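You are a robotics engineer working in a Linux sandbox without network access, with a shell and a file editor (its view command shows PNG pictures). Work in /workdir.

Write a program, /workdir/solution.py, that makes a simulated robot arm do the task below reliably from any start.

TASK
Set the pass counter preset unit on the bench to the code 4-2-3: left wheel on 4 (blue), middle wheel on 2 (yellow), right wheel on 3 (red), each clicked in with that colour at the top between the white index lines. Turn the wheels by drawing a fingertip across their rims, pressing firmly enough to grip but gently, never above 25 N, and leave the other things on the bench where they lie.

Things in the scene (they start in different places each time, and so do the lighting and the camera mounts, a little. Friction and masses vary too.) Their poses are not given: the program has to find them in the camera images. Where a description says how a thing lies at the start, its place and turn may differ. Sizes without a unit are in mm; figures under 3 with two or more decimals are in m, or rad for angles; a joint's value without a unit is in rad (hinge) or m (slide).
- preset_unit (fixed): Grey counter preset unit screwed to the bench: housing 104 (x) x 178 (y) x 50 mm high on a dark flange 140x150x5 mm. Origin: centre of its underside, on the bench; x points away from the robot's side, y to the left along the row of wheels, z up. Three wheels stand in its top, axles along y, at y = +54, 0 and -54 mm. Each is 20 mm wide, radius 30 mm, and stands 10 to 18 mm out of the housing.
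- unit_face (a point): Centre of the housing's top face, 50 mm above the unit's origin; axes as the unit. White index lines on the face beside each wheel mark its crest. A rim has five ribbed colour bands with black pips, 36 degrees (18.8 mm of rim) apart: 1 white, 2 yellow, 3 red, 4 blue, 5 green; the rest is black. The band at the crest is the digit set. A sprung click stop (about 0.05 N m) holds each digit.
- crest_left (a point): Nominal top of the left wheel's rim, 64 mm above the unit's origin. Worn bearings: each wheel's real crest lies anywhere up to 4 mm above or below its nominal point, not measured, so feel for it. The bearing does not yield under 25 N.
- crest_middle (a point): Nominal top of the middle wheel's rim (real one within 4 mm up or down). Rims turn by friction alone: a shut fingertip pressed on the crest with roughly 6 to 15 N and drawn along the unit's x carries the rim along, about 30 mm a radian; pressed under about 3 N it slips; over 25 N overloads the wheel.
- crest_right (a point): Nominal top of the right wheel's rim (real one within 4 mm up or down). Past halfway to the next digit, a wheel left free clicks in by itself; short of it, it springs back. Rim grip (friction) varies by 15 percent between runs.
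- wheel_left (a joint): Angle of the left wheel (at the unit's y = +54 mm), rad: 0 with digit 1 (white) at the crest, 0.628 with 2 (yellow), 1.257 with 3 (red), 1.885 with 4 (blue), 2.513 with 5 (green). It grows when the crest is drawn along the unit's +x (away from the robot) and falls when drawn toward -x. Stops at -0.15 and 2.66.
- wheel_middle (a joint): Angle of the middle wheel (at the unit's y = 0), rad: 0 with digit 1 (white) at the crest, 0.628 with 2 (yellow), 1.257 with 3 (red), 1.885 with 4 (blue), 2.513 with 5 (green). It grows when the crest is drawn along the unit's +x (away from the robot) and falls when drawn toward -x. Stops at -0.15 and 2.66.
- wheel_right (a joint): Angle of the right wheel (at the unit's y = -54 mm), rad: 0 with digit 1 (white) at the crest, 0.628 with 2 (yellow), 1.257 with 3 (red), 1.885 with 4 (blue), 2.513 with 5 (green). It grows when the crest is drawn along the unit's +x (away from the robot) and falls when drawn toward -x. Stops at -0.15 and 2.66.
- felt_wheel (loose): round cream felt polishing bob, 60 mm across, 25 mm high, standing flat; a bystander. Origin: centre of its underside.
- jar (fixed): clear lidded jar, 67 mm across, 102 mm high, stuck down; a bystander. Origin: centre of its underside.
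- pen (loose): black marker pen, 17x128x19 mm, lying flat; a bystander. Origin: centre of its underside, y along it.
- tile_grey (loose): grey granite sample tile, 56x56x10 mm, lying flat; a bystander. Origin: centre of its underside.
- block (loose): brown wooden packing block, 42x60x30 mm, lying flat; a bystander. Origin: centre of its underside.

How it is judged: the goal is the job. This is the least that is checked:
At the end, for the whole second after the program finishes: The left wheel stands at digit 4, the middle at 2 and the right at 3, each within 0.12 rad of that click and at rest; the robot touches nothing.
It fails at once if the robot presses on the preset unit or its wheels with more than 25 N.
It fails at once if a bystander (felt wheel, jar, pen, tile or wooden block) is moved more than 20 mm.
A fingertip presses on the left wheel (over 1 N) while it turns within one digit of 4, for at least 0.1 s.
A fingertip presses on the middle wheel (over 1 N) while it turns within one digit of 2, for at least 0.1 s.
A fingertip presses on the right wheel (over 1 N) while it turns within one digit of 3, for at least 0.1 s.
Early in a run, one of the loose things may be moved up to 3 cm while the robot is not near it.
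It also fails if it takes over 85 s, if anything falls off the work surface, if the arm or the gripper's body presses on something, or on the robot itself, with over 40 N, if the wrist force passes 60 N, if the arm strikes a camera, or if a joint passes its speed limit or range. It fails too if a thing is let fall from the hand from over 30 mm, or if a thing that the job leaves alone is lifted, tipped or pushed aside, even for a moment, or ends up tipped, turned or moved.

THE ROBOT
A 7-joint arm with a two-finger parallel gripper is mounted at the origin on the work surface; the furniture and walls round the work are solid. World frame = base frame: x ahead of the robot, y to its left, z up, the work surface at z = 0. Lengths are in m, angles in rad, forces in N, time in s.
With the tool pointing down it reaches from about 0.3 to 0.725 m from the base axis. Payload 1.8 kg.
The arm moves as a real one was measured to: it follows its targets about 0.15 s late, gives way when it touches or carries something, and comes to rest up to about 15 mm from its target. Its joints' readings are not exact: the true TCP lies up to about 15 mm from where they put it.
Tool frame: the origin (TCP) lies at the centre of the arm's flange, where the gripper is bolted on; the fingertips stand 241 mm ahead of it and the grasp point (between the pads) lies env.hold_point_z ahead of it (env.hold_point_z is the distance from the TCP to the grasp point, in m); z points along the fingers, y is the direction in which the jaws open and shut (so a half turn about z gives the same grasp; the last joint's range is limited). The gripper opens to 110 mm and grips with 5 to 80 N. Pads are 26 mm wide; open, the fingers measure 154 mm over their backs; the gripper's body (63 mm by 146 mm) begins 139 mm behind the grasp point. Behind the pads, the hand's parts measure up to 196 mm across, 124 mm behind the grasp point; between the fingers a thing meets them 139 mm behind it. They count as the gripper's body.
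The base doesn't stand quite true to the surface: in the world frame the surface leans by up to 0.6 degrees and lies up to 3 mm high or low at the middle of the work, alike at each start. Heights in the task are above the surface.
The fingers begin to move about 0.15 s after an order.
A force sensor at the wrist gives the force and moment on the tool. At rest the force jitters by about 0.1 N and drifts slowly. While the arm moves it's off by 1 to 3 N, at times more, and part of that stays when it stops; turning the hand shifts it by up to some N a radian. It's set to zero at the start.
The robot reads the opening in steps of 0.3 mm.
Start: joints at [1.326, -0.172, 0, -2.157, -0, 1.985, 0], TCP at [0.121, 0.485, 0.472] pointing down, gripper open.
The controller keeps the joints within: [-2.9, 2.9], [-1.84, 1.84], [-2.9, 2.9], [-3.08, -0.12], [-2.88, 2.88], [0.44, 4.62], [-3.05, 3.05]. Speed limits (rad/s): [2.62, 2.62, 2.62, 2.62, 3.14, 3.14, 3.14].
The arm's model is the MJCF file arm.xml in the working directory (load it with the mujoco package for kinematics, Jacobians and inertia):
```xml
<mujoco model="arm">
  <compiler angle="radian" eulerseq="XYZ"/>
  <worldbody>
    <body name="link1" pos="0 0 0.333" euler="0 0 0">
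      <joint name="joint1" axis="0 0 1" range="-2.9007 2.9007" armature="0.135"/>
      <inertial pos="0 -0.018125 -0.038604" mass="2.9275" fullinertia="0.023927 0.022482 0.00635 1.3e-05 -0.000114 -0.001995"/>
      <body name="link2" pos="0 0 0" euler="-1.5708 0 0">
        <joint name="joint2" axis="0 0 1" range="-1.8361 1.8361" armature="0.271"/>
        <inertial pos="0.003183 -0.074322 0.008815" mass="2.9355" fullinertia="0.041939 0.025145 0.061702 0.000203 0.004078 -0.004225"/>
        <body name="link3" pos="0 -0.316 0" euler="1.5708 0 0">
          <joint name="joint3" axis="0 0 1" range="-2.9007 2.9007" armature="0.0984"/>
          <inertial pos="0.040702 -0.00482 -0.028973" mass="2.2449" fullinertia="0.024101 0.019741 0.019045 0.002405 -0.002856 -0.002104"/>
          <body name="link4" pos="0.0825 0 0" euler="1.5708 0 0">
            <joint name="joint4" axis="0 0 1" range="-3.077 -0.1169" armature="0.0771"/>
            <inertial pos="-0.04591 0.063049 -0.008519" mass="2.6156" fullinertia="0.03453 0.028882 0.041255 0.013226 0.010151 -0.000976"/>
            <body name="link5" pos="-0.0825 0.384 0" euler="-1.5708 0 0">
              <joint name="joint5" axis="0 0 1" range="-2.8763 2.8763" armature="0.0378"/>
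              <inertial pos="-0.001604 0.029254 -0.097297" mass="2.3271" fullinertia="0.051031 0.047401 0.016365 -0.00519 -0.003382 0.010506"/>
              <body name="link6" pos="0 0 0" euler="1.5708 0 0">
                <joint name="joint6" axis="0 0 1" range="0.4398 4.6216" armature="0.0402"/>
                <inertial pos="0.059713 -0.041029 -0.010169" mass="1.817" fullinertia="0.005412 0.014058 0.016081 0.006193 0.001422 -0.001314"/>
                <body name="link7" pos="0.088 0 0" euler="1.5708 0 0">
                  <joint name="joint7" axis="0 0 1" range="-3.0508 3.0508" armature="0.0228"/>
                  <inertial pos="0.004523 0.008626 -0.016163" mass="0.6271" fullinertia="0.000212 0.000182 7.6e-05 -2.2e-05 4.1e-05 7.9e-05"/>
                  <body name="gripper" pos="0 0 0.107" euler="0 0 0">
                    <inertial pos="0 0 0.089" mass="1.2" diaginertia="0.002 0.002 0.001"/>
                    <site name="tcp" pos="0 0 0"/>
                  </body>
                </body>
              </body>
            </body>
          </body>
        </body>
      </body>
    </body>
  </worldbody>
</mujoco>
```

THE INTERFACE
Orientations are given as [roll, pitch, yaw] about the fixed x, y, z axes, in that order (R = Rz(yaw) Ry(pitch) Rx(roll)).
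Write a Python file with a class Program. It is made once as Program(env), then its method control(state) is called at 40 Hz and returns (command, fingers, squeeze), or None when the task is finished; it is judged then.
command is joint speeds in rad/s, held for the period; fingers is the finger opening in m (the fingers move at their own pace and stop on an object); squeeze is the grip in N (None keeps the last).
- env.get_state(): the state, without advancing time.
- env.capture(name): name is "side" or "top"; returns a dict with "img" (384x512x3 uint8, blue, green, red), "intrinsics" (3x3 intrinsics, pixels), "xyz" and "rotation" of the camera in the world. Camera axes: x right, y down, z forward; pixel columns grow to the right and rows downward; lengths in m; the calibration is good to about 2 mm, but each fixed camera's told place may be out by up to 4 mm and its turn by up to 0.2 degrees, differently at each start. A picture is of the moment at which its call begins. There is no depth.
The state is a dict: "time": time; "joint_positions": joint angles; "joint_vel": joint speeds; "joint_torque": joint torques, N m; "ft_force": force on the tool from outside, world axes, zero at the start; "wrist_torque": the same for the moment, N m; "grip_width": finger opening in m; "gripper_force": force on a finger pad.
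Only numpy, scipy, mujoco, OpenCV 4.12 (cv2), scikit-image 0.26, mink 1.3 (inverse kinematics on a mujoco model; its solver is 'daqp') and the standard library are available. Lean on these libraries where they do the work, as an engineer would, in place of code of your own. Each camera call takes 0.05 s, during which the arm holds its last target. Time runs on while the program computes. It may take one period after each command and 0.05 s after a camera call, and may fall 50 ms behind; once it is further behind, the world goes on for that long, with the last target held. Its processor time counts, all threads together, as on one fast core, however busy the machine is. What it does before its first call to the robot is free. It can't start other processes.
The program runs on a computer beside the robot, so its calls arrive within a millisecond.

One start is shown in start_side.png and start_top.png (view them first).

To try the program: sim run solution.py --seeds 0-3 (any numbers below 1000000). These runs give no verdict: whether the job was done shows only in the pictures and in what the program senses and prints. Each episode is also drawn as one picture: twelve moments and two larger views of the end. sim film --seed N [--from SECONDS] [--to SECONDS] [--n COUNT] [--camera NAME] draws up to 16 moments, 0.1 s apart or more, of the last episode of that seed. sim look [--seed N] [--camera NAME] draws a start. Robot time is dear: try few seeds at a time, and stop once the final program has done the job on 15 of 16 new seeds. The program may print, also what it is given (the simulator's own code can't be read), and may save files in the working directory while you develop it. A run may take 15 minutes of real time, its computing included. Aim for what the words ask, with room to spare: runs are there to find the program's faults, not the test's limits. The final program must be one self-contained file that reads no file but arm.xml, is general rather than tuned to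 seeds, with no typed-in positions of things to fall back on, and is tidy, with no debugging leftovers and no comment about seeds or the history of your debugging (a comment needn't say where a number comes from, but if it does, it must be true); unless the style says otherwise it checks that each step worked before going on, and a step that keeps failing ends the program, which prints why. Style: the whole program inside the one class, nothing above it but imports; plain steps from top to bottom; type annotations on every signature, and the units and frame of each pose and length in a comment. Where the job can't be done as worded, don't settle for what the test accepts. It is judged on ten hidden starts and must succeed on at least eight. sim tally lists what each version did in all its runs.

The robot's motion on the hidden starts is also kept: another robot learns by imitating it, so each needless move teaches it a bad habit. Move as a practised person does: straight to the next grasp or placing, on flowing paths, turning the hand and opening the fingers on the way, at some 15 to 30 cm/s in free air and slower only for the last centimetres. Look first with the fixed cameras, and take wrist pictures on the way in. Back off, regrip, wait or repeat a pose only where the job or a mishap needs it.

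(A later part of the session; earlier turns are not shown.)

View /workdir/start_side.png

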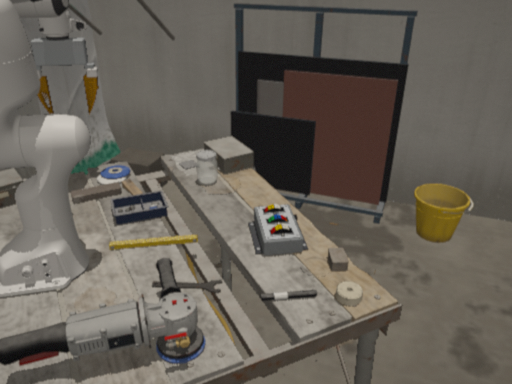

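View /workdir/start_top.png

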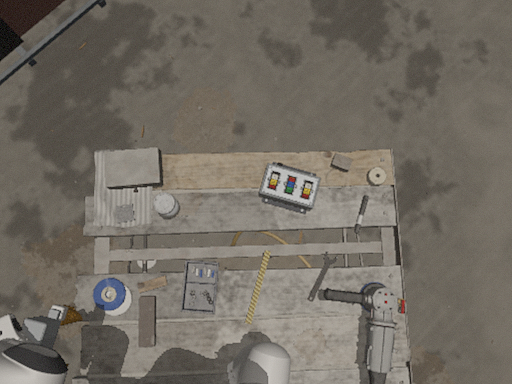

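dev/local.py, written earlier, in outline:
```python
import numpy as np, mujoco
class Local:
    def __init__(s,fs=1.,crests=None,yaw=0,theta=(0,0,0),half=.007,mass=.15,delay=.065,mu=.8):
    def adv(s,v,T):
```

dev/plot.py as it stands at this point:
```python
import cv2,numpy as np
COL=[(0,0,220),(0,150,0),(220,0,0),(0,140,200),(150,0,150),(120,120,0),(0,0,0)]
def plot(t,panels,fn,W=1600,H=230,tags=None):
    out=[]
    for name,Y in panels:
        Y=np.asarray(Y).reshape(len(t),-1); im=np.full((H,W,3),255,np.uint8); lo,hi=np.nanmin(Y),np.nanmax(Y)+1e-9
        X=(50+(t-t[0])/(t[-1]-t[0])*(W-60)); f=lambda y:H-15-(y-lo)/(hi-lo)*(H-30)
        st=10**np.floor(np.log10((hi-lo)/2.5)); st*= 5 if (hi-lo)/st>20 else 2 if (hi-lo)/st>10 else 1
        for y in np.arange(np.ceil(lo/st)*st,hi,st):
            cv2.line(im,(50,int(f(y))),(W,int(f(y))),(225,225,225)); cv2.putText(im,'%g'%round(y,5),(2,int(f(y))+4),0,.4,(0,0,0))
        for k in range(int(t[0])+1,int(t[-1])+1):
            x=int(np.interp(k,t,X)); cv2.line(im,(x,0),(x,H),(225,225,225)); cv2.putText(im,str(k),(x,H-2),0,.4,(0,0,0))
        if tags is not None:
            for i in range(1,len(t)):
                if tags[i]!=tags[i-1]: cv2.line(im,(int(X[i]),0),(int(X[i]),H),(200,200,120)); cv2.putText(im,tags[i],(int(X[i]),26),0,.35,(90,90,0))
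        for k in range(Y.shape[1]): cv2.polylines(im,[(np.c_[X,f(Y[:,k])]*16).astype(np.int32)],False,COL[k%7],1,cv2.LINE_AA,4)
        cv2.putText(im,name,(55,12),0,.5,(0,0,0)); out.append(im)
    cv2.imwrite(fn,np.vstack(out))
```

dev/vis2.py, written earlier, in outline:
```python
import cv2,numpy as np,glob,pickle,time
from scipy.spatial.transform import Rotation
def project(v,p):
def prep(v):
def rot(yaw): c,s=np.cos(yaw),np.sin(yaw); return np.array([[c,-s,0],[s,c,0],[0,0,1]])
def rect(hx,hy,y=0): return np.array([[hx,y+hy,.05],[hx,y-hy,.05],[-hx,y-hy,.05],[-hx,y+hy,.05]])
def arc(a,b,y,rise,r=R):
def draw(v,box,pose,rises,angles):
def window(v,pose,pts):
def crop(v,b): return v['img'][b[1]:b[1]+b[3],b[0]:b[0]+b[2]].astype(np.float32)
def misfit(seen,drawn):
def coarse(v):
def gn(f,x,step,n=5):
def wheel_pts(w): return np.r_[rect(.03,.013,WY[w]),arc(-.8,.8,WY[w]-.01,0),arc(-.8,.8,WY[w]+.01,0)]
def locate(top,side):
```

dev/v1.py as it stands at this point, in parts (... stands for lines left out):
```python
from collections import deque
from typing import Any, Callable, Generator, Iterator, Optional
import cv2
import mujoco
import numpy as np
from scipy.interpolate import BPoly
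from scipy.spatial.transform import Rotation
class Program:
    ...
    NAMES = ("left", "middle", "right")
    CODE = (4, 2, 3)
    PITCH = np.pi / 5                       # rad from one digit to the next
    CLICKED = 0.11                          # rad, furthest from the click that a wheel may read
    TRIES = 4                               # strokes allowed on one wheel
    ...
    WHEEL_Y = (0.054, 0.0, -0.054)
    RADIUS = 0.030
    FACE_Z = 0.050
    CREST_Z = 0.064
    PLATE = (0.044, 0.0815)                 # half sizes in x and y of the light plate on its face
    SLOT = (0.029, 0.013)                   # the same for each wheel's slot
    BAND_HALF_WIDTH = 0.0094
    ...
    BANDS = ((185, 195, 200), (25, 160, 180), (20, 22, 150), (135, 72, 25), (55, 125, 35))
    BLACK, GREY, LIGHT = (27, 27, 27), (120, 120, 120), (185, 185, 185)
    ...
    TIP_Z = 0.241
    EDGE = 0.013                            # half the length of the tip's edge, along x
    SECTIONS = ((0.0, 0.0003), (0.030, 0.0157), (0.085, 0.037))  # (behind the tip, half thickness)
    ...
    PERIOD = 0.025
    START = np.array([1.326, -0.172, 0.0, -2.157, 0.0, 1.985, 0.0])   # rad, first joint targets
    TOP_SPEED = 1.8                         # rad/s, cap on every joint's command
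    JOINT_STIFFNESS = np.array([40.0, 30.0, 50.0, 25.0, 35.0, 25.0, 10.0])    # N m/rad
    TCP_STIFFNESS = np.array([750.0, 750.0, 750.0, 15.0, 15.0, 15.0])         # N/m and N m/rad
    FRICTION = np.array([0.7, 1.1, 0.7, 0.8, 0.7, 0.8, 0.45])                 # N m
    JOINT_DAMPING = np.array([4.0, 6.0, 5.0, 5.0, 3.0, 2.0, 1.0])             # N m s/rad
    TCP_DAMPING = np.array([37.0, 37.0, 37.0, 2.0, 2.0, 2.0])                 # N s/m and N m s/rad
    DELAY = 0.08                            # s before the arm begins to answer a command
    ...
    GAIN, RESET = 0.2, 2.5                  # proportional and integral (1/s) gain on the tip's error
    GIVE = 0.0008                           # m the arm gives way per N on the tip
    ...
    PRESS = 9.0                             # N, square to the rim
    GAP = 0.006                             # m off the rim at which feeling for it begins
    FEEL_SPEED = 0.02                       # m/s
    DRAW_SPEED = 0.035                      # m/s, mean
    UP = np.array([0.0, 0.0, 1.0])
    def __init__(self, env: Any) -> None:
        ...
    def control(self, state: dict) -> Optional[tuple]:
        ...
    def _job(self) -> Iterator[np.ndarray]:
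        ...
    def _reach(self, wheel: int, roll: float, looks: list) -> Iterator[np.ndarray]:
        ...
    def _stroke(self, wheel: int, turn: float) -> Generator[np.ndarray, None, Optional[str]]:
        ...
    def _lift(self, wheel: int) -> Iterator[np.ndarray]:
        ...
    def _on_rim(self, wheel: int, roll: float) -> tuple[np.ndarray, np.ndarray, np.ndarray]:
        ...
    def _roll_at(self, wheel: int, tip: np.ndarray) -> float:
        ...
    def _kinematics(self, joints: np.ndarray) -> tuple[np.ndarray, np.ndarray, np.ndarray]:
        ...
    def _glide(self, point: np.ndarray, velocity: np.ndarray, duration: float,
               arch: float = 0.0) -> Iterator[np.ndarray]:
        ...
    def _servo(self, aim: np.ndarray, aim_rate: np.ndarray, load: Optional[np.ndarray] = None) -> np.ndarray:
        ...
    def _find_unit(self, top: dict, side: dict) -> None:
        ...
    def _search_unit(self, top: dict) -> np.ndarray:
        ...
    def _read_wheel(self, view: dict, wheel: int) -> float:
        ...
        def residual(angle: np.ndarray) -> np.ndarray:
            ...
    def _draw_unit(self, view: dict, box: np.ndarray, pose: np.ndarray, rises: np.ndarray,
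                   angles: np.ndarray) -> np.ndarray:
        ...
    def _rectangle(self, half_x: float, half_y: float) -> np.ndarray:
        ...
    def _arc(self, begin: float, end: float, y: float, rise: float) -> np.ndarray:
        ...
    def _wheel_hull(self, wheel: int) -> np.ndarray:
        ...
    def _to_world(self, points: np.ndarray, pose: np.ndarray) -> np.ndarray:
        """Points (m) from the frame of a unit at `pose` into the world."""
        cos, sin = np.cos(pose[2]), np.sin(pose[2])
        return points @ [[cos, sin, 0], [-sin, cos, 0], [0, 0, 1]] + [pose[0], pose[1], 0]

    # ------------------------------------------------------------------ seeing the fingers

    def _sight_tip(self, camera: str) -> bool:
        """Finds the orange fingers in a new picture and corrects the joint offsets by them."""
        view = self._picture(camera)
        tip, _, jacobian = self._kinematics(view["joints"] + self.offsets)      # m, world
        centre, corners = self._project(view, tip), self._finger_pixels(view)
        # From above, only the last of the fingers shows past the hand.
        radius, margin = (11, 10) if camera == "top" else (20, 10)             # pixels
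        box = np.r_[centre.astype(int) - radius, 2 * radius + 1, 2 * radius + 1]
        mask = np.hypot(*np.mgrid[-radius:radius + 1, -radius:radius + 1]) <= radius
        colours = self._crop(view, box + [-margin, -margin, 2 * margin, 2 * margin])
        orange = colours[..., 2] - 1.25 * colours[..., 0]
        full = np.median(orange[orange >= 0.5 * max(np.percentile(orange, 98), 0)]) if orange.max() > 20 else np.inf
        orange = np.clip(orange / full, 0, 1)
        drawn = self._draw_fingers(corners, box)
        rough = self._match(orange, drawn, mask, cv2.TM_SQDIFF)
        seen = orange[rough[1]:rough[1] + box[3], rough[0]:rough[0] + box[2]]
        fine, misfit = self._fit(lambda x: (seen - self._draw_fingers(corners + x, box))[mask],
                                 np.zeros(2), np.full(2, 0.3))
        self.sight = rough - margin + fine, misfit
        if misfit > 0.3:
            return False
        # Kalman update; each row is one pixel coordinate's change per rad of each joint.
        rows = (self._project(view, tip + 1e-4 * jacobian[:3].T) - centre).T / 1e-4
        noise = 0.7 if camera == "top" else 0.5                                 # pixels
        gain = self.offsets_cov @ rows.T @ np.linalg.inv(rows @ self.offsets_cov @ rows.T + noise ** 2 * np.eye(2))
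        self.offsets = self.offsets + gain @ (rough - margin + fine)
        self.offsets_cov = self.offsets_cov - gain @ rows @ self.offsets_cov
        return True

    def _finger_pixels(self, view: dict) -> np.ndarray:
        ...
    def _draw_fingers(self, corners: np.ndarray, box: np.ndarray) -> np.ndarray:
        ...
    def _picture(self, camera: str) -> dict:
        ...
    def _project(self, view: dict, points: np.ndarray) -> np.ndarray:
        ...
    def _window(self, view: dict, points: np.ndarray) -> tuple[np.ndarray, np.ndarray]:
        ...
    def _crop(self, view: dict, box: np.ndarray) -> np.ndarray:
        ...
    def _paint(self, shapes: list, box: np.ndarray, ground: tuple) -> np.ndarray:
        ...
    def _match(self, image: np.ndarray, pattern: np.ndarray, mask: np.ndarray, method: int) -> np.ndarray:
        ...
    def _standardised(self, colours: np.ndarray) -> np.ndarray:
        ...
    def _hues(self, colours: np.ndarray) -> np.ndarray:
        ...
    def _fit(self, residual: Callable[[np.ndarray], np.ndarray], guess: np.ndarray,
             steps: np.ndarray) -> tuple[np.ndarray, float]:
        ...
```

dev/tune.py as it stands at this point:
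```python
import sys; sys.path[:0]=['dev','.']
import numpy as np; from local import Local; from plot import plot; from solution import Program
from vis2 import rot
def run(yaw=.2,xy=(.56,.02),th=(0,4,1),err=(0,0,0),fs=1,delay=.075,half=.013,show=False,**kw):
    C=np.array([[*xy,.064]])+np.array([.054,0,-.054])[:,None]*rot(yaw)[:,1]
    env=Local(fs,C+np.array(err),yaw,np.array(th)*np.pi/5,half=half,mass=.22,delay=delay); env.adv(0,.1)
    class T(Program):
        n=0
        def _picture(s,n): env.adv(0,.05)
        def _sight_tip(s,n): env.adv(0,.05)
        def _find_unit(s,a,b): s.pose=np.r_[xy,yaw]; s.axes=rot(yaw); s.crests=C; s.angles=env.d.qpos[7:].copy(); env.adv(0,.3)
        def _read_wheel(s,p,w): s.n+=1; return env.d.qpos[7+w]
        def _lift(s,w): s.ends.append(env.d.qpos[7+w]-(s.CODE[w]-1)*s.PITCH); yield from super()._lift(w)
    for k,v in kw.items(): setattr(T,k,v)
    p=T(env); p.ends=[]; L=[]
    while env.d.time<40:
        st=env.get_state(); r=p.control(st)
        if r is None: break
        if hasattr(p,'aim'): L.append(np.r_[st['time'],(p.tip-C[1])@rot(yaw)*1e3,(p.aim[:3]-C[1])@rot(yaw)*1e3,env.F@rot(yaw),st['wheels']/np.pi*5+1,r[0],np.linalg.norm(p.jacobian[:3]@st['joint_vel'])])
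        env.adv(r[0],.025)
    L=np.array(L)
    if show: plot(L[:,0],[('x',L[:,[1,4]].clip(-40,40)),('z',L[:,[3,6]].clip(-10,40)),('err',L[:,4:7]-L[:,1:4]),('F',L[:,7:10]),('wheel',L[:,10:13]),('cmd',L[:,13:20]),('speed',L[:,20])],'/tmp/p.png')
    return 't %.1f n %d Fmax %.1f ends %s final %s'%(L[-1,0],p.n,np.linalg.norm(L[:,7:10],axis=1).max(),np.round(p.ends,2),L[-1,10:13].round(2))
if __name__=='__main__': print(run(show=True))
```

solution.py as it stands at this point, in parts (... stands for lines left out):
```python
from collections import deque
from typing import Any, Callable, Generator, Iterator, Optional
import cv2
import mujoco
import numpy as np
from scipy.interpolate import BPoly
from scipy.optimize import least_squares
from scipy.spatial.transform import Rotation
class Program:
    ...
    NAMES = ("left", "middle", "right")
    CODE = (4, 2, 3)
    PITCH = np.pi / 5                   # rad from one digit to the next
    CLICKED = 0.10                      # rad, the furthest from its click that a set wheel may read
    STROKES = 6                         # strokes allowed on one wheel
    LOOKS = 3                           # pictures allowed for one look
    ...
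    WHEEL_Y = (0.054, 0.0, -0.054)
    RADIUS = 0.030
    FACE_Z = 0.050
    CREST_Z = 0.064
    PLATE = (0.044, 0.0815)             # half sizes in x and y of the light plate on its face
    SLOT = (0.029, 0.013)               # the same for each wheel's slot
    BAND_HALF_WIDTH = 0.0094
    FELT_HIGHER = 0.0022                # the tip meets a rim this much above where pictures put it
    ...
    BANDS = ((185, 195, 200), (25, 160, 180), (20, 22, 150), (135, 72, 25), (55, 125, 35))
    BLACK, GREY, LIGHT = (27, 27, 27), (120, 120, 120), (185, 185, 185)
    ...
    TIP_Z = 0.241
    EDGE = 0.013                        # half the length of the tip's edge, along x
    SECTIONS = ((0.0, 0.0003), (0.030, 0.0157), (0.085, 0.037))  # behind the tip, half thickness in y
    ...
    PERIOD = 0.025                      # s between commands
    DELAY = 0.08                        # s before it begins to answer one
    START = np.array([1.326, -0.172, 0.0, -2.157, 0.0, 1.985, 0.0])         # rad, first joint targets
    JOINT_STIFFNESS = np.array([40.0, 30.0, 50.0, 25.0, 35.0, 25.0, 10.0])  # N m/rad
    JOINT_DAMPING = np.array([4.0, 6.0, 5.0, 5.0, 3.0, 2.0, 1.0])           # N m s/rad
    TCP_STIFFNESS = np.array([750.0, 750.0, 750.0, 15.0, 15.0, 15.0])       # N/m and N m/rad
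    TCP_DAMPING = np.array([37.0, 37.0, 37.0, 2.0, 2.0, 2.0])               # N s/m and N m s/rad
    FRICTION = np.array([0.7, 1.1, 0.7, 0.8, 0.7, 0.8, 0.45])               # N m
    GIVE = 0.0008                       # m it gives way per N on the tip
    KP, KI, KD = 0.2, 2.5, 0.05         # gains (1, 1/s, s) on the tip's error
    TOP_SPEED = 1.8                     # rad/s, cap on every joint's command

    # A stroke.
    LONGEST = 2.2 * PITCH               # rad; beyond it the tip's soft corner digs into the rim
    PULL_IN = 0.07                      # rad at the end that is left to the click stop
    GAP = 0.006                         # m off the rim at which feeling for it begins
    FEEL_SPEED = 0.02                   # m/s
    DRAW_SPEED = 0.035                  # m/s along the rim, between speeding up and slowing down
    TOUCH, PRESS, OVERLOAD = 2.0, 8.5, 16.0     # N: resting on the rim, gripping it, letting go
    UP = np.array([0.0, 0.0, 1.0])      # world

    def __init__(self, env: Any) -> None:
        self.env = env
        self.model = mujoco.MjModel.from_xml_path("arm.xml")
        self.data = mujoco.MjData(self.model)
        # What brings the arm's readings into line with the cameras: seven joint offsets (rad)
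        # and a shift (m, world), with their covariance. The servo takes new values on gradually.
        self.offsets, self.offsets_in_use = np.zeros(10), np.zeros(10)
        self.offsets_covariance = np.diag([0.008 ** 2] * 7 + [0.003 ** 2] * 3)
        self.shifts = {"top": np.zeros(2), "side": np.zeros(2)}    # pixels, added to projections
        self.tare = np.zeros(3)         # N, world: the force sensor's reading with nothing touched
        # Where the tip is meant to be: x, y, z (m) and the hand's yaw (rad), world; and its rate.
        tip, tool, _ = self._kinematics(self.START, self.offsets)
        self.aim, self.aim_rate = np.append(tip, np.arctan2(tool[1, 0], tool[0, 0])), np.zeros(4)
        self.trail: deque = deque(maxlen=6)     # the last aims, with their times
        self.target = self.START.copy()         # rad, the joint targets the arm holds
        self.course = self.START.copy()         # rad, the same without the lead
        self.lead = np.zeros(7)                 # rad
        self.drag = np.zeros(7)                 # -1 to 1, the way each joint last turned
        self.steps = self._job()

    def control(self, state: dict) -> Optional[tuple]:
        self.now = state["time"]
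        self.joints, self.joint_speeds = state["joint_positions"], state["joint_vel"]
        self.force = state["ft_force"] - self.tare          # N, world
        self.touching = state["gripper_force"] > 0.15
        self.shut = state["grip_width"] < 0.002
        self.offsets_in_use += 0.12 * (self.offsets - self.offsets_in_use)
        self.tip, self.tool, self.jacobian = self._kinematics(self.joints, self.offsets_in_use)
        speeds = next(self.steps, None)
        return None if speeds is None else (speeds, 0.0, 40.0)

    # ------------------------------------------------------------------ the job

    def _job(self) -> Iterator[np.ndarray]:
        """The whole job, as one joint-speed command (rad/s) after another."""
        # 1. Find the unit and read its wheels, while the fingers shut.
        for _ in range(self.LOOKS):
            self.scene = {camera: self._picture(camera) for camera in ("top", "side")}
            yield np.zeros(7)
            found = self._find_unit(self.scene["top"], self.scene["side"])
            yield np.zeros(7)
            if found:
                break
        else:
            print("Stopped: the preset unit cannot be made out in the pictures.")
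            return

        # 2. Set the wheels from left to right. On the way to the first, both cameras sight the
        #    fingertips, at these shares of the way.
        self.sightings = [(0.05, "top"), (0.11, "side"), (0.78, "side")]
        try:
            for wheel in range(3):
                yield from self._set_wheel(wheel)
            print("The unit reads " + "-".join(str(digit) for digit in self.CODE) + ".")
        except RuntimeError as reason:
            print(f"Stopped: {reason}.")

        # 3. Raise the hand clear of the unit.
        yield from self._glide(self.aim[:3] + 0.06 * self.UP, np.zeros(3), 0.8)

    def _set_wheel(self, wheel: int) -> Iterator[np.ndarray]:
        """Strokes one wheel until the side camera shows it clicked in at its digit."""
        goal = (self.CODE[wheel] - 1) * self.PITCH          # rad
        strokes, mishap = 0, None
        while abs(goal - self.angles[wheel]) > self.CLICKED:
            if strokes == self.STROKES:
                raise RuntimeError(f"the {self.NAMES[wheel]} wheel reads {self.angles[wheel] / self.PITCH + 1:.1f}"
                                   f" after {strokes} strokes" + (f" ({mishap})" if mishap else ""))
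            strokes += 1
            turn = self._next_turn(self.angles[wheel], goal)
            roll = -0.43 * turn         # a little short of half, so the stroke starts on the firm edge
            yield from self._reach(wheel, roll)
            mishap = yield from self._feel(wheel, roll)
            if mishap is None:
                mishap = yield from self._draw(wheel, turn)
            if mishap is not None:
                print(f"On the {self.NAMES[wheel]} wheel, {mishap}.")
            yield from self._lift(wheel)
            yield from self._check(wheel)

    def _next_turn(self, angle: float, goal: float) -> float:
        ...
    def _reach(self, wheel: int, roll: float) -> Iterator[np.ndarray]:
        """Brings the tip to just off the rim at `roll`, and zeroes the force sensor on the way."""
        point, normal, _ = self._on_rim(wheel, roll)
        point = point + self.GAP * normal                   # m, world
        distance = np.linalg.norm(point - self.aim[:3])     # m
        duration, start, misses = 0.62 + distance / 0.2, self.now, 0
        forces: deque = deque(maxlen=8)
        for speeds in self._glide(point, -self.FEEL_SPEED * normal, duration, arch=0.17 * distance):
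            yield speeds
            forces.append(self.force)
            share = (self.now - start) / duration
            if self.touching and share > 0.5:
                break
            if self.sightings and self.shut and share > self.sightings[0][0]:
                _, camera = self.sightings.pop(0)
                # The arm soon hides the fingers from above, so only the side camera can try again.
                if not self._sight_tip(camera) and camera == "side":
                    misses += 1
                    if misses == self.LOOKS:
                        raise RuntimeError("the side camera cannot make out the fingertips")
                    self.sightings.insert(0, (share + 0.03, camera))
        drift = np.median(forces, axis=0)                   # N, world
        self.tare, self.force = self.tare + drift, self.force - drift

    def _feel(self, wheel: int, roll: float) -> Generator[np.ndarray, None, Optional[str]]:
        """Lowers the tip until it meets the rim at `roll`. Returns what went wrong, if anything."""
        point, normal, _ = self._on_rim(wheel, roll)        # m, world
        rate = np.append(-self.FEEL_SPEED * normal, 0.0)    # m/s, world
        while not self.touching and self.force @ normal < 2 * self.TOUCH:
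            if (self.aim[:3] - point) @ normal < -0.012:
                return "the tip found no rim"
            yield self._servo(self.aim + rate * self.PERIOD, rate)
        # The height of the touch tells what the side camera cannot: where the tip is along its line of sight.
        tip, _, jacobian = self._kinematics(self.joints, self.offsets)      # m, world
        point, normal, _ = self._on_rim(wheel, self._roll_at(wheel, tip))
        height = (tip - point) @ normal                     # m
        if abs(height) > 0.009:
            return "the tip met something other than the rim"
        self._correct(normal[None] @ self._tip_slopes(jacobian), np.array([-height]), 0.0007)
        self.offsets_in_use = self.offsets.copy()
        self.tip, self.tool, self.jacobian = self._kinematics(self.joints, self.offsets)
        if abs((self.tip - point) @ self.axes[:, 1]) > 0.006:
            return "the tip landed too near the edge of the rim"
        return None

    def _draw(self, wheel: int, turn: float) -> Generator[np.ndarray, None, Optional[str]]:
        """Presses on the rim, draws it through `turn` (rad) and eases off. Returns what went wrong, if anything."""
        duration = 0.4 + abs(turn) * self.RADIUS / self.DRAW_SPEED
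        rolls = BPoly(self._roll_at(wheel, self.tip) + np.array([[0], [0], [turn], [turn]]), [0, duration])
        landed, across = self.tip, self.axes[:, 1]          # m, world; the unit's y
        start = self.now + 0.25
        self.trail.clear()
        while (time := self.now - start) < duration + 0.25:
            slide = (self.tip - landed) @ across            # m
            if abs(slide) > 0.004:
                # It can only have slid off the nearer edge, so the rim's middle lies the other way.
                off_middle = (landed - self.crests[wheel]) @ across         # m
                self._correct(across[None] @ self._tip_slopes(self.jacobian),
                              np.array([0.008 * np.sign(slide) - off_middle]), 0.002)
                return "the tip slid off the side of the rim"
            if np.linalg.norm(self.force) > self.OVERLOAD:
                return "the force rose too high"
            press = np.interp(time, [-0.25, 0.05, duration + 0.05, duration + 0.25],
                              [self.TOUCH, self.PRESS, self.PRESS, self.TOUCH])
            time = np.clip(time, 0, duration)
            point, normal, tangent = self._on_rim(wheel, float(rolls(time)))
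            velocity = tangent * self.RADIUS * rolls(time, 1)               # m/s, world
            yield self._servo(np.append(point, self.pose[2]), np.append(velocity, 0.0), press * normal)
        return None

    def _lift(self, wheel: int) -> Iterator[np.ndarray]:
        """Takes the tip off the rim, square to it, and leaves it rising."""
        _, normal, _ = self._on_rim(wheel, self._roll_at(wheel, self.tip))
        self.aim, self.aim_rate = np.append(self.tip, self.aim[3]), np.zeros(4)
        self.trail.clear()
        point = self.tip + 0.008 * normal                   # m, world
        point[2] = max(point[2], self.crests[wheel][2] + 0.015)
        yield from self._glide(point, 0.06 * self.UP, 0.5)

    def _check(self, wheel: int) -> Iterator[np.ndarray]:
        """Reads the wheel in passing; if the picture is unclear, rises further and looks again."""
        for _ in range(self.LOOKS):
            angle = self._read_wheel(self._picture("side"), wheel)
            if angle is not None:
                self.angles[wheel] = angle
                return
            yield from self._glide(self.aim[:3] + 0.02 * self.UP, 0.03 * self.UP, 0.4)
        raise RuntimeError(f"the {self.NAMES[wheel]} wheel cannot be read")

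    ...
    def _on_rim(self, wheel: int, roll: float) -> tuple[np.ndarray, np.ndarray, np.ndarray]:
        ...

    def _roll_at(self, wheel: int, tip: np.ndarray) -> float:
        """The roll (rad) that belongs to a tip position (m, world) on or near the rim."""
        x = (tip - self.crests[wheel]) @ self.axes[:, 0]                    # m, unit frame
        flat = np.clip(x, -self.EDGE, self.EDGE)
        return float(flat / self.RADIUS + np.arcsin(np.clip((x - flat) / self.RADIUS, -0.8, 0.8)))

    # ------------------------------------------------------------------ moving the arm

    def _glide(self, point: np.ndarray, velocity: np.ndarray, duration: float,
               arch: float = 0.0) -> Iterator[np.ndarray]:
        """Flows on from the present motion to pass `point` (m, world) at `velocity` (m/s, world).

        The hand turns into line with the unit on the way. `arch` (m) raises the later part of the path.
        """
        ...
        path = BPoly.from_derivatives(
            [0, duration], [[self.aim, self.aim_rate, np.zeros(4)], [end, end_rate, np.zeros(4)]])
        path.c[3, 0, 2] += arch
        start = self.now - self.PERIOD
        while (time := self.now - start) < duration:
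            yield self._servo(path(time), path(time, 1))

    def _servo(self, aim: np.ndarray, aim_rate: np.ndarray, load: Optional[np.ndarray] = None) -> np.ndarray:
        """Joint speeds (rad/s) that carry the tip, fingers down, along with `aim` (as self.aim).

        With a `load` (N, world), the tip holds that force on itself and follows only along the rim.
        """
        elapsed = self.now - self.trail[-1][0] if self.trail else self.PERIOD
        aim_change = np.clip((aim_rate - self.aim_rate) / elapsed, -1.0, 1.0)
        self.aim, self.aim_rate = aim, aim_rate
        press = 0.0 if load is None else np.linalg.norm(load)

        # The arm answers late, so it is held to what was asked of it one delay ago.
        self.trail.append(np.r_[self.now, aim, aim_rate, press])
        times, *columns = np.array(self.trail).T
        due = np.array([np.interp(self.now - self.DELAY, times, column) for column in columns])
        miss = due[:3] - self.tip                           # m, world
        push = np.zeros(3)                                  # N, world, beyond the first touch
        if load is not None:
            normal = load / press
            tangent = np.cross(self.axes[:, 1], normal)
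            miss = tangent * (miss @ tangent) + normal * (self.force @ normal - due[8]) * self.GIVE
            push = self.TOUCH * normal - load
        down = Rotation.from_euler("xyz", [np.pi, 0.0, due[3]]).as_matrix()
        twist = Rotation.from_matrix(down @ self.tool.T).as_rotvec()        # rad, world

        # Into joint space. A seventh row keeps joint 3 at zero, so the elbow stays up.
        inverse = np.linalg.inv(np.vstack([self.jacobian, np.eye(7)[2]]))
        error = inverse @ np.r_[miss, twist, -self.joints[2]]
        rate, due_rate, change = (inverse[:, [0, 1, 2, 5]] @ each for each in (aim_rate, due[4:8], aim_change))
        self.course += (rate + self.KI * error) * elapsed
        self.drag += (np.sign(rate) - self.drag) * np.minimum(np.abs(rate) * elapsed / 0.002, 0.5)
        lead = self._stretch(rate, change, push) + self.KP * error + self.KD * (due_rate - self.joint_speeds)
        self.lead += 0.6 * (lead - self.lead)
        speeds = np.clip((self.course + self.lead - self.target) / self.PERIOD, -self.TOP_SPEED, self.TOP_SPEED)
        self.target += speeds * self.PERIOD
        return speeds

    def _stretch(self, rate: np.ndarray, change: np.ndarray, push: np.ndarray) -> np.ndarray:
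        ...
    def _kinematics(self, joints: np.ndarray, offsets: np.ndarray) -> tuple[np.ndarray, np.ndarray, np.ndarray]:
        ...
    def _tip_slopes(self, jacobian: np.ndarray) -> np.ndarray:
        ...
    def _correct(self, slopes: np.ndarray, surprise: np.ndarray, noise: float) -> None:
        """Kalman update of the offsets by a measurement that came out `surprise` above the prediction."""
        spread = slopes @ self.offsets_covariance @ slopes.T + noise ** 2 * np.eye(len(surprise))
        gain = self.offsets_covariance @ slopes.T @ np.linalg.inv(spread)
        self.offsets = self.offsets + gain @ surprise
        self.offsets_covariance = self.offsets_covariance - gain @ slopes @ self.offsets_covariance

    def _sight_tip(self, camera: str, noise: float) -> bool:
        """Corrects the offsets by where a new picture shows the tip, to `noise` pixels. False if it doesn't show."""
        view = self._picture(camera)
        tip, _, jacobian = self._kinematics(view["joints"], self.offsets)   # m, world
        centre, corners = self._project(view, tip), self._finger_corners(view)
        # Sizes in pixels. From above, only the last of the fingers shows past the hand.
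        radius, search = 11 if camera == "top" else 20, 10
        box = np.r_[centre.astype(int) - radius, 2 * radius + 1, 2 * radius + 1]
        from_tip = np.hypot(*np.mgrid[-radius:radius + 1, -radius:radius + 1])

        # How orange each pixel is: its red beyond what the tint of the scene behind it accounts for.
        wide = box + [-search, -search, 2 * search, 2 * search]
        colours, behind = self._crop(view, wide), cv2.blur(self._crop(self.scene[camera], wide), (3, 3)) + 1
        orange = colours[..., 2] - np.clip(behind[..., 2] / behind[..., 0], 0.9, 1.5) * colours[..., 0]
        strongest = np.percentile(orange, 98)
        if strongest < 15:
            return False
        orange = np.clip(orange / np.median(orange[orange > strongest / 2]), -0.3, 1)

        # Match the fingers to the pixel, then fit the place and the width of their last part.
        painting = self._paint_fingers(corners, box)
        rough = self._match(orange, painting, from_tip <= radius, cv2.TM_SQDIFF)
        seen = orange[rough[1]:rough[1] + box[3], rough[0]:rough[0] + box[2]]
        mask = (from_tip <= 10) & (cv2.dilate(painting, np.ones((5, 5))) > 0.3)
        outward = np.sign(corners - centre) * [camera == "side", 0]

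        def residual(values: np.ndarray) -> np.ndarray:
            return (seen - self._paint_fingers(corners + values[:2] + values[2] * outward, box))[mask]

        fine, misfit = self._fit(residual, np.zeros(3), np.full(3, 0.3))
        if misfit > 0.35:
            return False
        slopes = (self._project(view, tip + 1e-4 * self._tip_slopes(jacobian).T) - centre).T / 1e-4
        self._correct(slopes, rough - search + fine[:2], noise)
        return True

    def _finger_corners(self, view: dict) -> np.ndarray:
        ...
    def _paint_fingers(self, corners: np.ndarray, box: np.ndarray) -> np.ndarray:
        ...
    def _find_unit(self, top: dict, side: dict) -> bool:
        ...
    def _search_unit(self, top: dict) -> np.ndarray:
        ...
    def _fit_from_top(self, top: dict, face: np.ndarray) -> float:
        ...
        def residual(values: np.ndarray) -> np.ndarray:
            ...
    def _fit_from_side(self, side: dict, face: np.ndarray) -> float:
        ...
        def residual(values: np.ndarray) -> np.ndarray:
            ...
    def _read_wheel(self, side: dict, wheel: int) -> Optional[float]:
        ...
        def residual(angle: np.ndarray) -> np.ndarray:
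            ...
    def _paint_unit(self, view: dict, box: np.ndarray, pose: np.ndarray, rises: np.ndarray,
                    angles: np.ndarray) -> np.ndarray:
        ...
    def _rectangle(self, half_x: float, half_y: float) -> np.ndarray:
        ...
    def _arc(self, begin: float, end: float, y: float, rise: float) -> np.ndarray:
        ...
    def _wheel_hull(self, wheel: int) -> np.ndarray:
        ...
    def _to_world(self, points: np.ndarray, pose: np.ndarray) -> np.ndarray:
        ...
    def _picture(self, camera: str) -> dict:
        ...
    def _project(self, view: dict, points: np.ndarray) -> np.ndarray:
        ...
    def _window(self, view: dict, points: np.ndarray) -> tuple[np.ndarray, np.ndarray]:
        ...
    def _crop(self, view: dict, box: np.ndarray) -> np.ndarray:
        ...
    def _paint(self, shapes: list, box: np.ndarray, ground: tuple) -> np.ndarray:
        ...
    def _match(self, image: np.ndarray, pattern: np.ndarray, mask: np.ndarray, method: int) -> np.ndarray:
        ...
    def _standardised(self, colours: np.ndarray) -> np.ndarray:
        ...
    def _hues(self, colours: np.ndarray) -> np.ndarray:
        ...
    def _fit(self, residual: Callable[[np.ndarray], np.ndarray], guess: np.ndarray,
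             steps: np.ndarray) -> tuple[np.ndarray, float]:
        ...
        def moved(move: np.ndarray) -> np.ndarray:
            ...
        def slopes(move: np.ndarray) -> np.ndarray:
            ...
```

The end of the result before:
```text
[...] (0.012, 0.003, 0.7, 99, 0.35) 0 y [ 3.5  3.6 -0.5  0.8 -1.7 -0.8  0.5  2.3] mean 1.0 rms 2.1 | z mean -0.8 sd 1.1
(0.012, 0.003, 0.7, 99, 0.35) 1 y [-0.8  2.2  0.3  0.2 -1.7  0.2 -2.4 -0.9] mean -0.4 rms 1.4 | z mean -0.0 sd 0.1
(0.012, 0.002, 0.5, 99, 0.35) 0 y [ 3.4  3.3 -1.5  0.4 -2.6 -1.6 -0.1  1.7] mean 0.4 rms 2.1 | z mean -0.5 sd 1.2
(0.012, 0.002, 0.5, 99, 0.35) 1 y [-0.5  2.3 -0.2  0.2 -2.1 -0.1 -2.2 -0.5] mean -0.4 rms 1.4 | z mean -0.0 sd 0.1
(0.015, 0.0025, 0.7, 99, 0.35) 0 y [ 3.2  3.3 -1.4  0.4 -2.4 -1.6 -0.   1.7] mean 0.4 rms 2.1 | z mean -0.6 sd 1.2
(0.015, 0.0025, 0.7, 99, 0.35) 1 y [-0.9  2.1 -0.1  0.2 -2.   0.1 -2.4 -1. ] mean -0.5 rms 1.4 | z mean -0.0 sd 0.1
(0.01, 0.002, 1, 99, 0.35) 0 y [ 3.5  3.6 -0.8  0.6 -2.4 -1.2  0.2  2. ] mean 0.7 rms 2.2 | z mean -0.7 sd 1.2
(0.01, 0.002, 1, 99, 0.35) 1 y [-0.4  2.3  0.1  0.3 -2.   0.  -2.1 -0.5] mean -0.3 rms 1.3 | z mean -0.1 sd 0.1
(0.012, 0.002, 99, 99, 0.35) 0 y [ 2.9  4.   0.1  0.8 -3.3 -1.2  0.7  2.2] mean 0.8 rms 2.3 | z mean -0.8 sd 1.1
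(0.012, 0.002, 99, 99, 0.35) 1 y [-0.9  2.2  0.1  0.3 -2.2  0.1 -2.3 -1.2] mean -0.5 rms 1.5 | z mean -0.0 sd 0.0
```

```bash
cd /workdir; python - <<'E'
s=open('solution.py').read()
def rep(a,b):
    global s
    assert s.count(a)==1,a
    s=s.replace(a,b)
rep("np.diag([0.008 ** 2] * 7 + [0.003 ** 2] * 3)","np.diag([0.011 ** 2] * 7 + [0.0025 ** 2] * 3)")
rep('[(0.05, "top"), (0.11, "side"), (0.78, "side")]','[(0.05, "top"), (0.70, "side"), (0.76, "side"), (0.82, "side")]')
rep('''    def _sight_tip(self, camera: str, noise: float) -> bool:
        """Corrects the offsets by where a new picture shows the tip, to `noise` pixels. False if it doesn't show."""''','''    def _sight_tip(self, camera: str) -> bool:
        """Corrects the offsets by where a new picture shows the tip. False if it doesn't show."""''')
rep('''        radius, search = 11 if camera == "top" else 20, 10
''','''        radius, noise = (11, 0.7) if camera == "top" else (20, 0.35)
        search = 10
''')
rep('''                # The arm soon hides the fingers from above, so only the side camera can try again.
                if not self._sight_tip(camera) and camera == "side":
                    misses += 1
                    if misses == self.LOOKS:
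                        raise RuntimeError("the side camera cannot make out the fingertips")
                    self.sightings.insert(0, (share + 0.03, camera))
''','''                sighted |= self._sight_tip(camera) and camera == "side"
                if not self.sightings and not sighted:
                    raise RuntimeError("the side camera cannot make out the fingertips")
''')
rep("duration, start, misses = 0.62 + distance / 0.2, self.now, 0","duration, start, sighted = 0.62 + distance / 0.2, self.now, False")
rep('''            if mishap is None:
                mishap = yield from self._draw(wheel, turn)
''','''            if mishap is None and abs(self._off_middle(wheel)) > self.CENTRED:
                mishap = yield from self._centre(wheel, roll)
            if mishap is None:
                mishap = yield from self._draw(wheel, turn)
''')
rep('''        if abs((self.tip - point) @ self.axes[:, 1]) > 0.006:
            return "the tip landed too near the edge of the rim"
        return None
''','''        return None

    def _centre(self, wheel: int, roll: float) -> Generator[np.ndarray, None, Optional[str]]:
        """Shifts the touching tip to the middle of the rim. Returns what went wrong, if anything."""
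        point, normal, _ = self._on_rim(wheel, roll)        # m, world
        self._restart_from_tip()
        yield from self._glide(point + 0.003 * normal, -self.FEEL_SPEED * normal, 0.5)
        return (yield from self._feel(wheel, roll))
''')
a=s.index("        duration = 0.4 + abs(turn)"); b=s.index("    def _check(")
s=s[:a]+'''        duration = 0.4 + abs(turn) * self.RADIUS / self.DRAW_SPEED
        turns = BPoly([[0], [0], [turn], [turn]], [0, duration])            # rad, eased in and out
        first_roll, landed = self._roll_at(wheel, self.tip), self._off_middle(wheel)
        start = self.now + 0.25
        self.trail.clear()
        while (time := self.now - start) < duration + 0.1:
            slide = self._off_middle(wheel) - landed        # m, along the unit's y
            if abs(slide) > 0.004:
                # A tip slides off only if it stood near that edge of the rim.
                self._correct(self.axes[None, :, 1] @ self._tip_slopes(self.jacobian),
                              np.array([0.006 * np.sign(slide) - landed]), 0.001)
                return "the tip slid off the side of the rim"
            if np.linalg.norm(self.force) > self.OVERLOAD:
                return "the force rose too high"
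            # The grip eases while the last click pulls the wheel in.
            press = np.interp(time, [-0.25, 0.0, duration - 0.3, duration + 0.1],
                              [self.TOUCH, self.PRESS, self.PRESS, self.TOUCH])
            time = np.clip(time, 0, duration)
            turned = float(turns(time))
            pull = self.CLICK_FORCE * np.sin(2 * np.pi * (self.angles[wheel] + turned) / self.PITCH)
            point, normal, tangent = self._on_rim(wheel, first_roll + turned)
            velocity = tangent * self.RADIUS * turns(time, 1)               # m/s, world
            yield self._servo(np.append(point, self.pose[2]), np.append(velocity, 0.0), normal, press, pull)
        return None

    def _lift(self, wheel: int) -> Iterator[np.ndarray]:
        """Takes the tip off the rim, square to it, and leaves it rising."""
        _, normal, _ = self._on_rim(wheel, self._roll_at(wheel, self.tip))
        point = self.tip + 0.008 * normal                   # m, world
        point[2] = max(point[2], self.crests[wheel][2] + 0.015)
        self._restart_from_tip()
        yield from self._glide(point, 0.06 * self.UP, 0.5)

'''+s[b:]
rep('''    # ------------------------------------------------------------------ moving the arm
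''','''    def _off_middle(self, wheel: int) -> float:
        """How far (m, along the unit's y) the tip stands from the middle of the rim."""
        return float((self.tip - self.crests[wheel]) @ self.axes[:, 1])

    # ------------------------------------------------------------------ moving the arm

    def _restart_from_tip(self) -> None:
        """Lets the next motion begin at rest, from where the tip really is."""
        self.aim, self.aim_rate = np.append(self.tip, self.aim[3]), np.zeros(4)
        self.trail.clear()
''')
rep('''aim_rate: np.ndarray, load: Optional[np.ndarray] = None) -> np.ndarray:''','''aim_rate: np.ndarray, normal: Optional[np.ndarray] = None,
               press: float = 0.0, pull: float = 0.0) -> np.ndarray:''')
rep('''        With a `load` (N, world), the tip holds that force on itself and follows only along the rim.''','''        Given a rim's `normal` (world), the tip holds `press` (N) against it, follows only along
        the rim, and is braced to `pull` (N) that way.''')
rep("        press = 0.0 if load is None else np.linalg.norm(load)\n","")
rep('''        if load is not None:
            normal = load / press
''','''        if normal is not None:
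''')
rep("push = self.TOUCH * normal - load","push = (self.TOUCH - press) * normal + pull * tangent")
rep('''    TOUCH, PRESS, OVERLOAD = 2.0, 8.5, 16.0     # N: resting on the rim, gripping it, letting go
''','''    CENTRED = 0.003                     # m, the furthest from the rim's middle that it may start
    CLICK_FORCE = 1.8                   # N along the rim, the most a click stop holds back
    TOUCH, PRESS, OVERLOAD = 2.0, 8.0, 16.0     # N: resting on the rim, gripping it, letting go
''')
open('solution.py','w').write(s)
E
cat > dev/tune.py <<'E'
import sys; sys.path[:0]=['dev','.']
import numpy as np; from local import Local; from plot import plot; from solution import Program
from vis2 import rot
def run(yaw=.2,xy=(.56,.02),th=(0,4,1),err=(0,0,0),fs=1,delay=.075,half=.013,show=False,mu=.8,**kw):
    C=np.array([[*xy,.064]])+np.array([.054,0,-.054])[:,None]*rot(yaw)[:,1]
    env=Local(fs,C+np.array(err),yaw,np.array(th)*np.pi/5,half=half,mass=.22,delay=delay,mu=mu)
    class T(Program):
        n=0
        def _picture(s,n): env.adv(0,.05)
        def _sight_tip(s,n): env.adv(0,.05); return True
        def _find_unit(s,a,b): s.pose=np.r_[xy,yaw]; s.axes=rot(yaw); s.crests=C; s.angles=env.d.qpos[7:].copy(); env.adv(0,.2); return True
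        def _read_wheel(s,p,w): s.n+=1; return env.d.qpos[7+w]
        def _lift(s,w): a=env.d.qpos[7+w]; s.ends.append(a-round(a/s.PITCH)*s.PITCH); yield from super()._lift(w)
    for k,v in kw.items(): setattr(T,k,v)
    p=T(env); p.ends=[]; L=[]
    while env.d.time<85:
        st=env.get_state(); st['gripper_force']=np.linalg.norm(env.F)/2; r=p.control(st)
        if r is None: break
        L.append(np.r_[st['time'],(p.tip-C[1])@rot(yaw)*1e3,(p.aim[:3]-C[1])@rot(yaw)*1e3,env.F@rot(yaw),st['wheels']/np.pi*5+1,r[0],np.linalg.norm(p.jacobian[:3]@st['joint_vel'])])
        env.adv(r[0],.025)
    L=np.array(L)
    if show: plot(L[:,0],[('x',L[:,[1,4]].clip(-40,40)),('z',L[:,[3,6]].clip(-10,40)),('err',L[:,4:7]-L[:,1:4]),('F',L[:,7:10]),('wheel',L[:,10:13]),('cmd',L[:,13:20]),('speed',L[:,20])],'/tmp/p.png')
    return 't %.1f n %d Fmax %.1f ends %s final %s'%(L[-1,0],p.n,np.linalg.norm(L[:,7:10],axis=1).max(),np.round(p.ends,2),L[-1,10:13].round(2))
if __name__=='__main__':
    for kw in [dict(show=True),dict(CLICK_FORCE=0),dict(fs=1.3),dict(fs=.7),dict(delay=.1),dict(xy=(.66,-.1),yaw=-.45),dict(xy=(.44,.1),yaw=.45),dict(err=(0,0,.006)),dict(err=(0,0,-.006)),dict(err=(.004,.004,0)),dict(CENTRED=0.),dict(mu=.45),dict(mu=.05),dict(err=(0,.02,0)),dict(err=(0,0,.013))]:
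        print(kw,run(**kw))
E
python dev/tune.py 2>&1 | uniq -c
```

View /tmp/p.png

```text
      1 The unit reads 4-2-3.
      1 {'show': True} t 19.6 n 5 Fmax 9.4 ends [-0.07 -0.06  0.07  0.07 -0.06] final [4.02 2.   3.01]
      1 The unit reads 4-2-3.
      1 {'CLICK_FORCE': 0} t 19.7 n 5 Fmax 10.3 ends [ 0.01  0.02 -0.01 -0.03  0.01] final [4.   1.99 3.01]
      1 The unit reads 4-2-3.
      1 {'fs': 1.3} t 19.8 n 5 Fmax 10.4 ends [-0.04 -0.05  0.06  0.06 -0.01] final [4.01 2.   3.02]
      1 The unit reads 4-2-3.
      1 {'fs': 0.7} t 19.5 n 5 Fmax 8.6 ends [-0.08 -0.07  0.08  0.08 -0.08] final [4.01 1.98 3.01]
      1 The unit reads 4-2-3.
      1 {'delay': 0.1} t 19.7 n 5 Fmax 10.1 ends [-0.07 -0.06  0.07  0.06 -0.06] final [4.01 1.99 3.02]
      1 The unit reads 4-2-3.
      1 {'xy': (0.66, -0.1), 'yaw': -0.45} t 20.5 n 5 Fmax 9.0 ends [-0.07 -0.07  0.06  0.07 -0.07] final [4.01 1.99 3.01]
      1 The unit reads 4-2-3.
      1 {'xy': (0.44, 0.1), 'yaw': 0.45} t 19.0 n 5 Fmax 9.7 ends [-0.07 -0.06  0.08  0.06 -0.06] final [4.01 2.   3.01]
      1 The unit reads 4-2-3.
      1 {'err': (0, 0, 0.006)} t 19.3 n 5 Fmax 9.6 ends [-0.04 -0.03  0.07  0.09 -0.06] final [4.   2.   3.01]
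      1 The unit reads 4-2-3.
      1 {'err': (0, 0, -0.006)} t 20.0 n 5 Fmax 9.6 ends [-0.09 -0.08  0.08  0.06 -0.06] final [4.01 1.99 3.01]
      1 The unit reads 4-2-3.
      1 {'err': (0.004, 0.004, 0)} t 19.6 n 5 Fmax 9.7 ends [-0.07 -0.08  0.08  0.06 -0.06] final [4.01 1.99 3.02]
      1 The unit reads 4-2-3.
      1 {'CENTRED': 0.0} t 23.4 n 5 Fmax 9.3 ends [-0.07 -0.05  0.08  0.08 -0.07] final [4.01 1.99 3.01]
      1 The unit reads 4-2-3.
      1 {'mu': 0.45} t 19.6 n 5 Fmax 9.5 ends [-0.07 -0.06  0.07  0.07 -0.06] final [4.01 2.   3.01]
      1 Stopped: the left wheel reads 1.0 after 6 strokes.
      1 {'mu': 0.05} t 20.7 n 6 Fmax 8.8 ends [0.01 0.01 0.01 0.01 0.01 0.01] final [1.01 5.   2.  ]
      6 On the left wheel, the tip found no rim.
      1 Stopped: the left wheel reads 1.0 after 6 strokes (the tip found no rim).
      1 {'err': (0, 0.02, 0)} t 16.5 n 6 Fmax 0.0 ends [0. 0. 0. 0. 0. 0.] final [1. 5. 2.]
      6 On the left wheel, the tip met something other than the rim.
      1 Stopped: the left wheel reads 1.0 after 6 strokes (the tip met something other than the rim).
      1 {'err': (0, 0, 0.013)} t 10.3 n 6 Fmax 18.5 ends [ 0.02 -0.   -0.01 -0.01 -0.01 -0.  ] final [0.99 5.   2.  ]
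```

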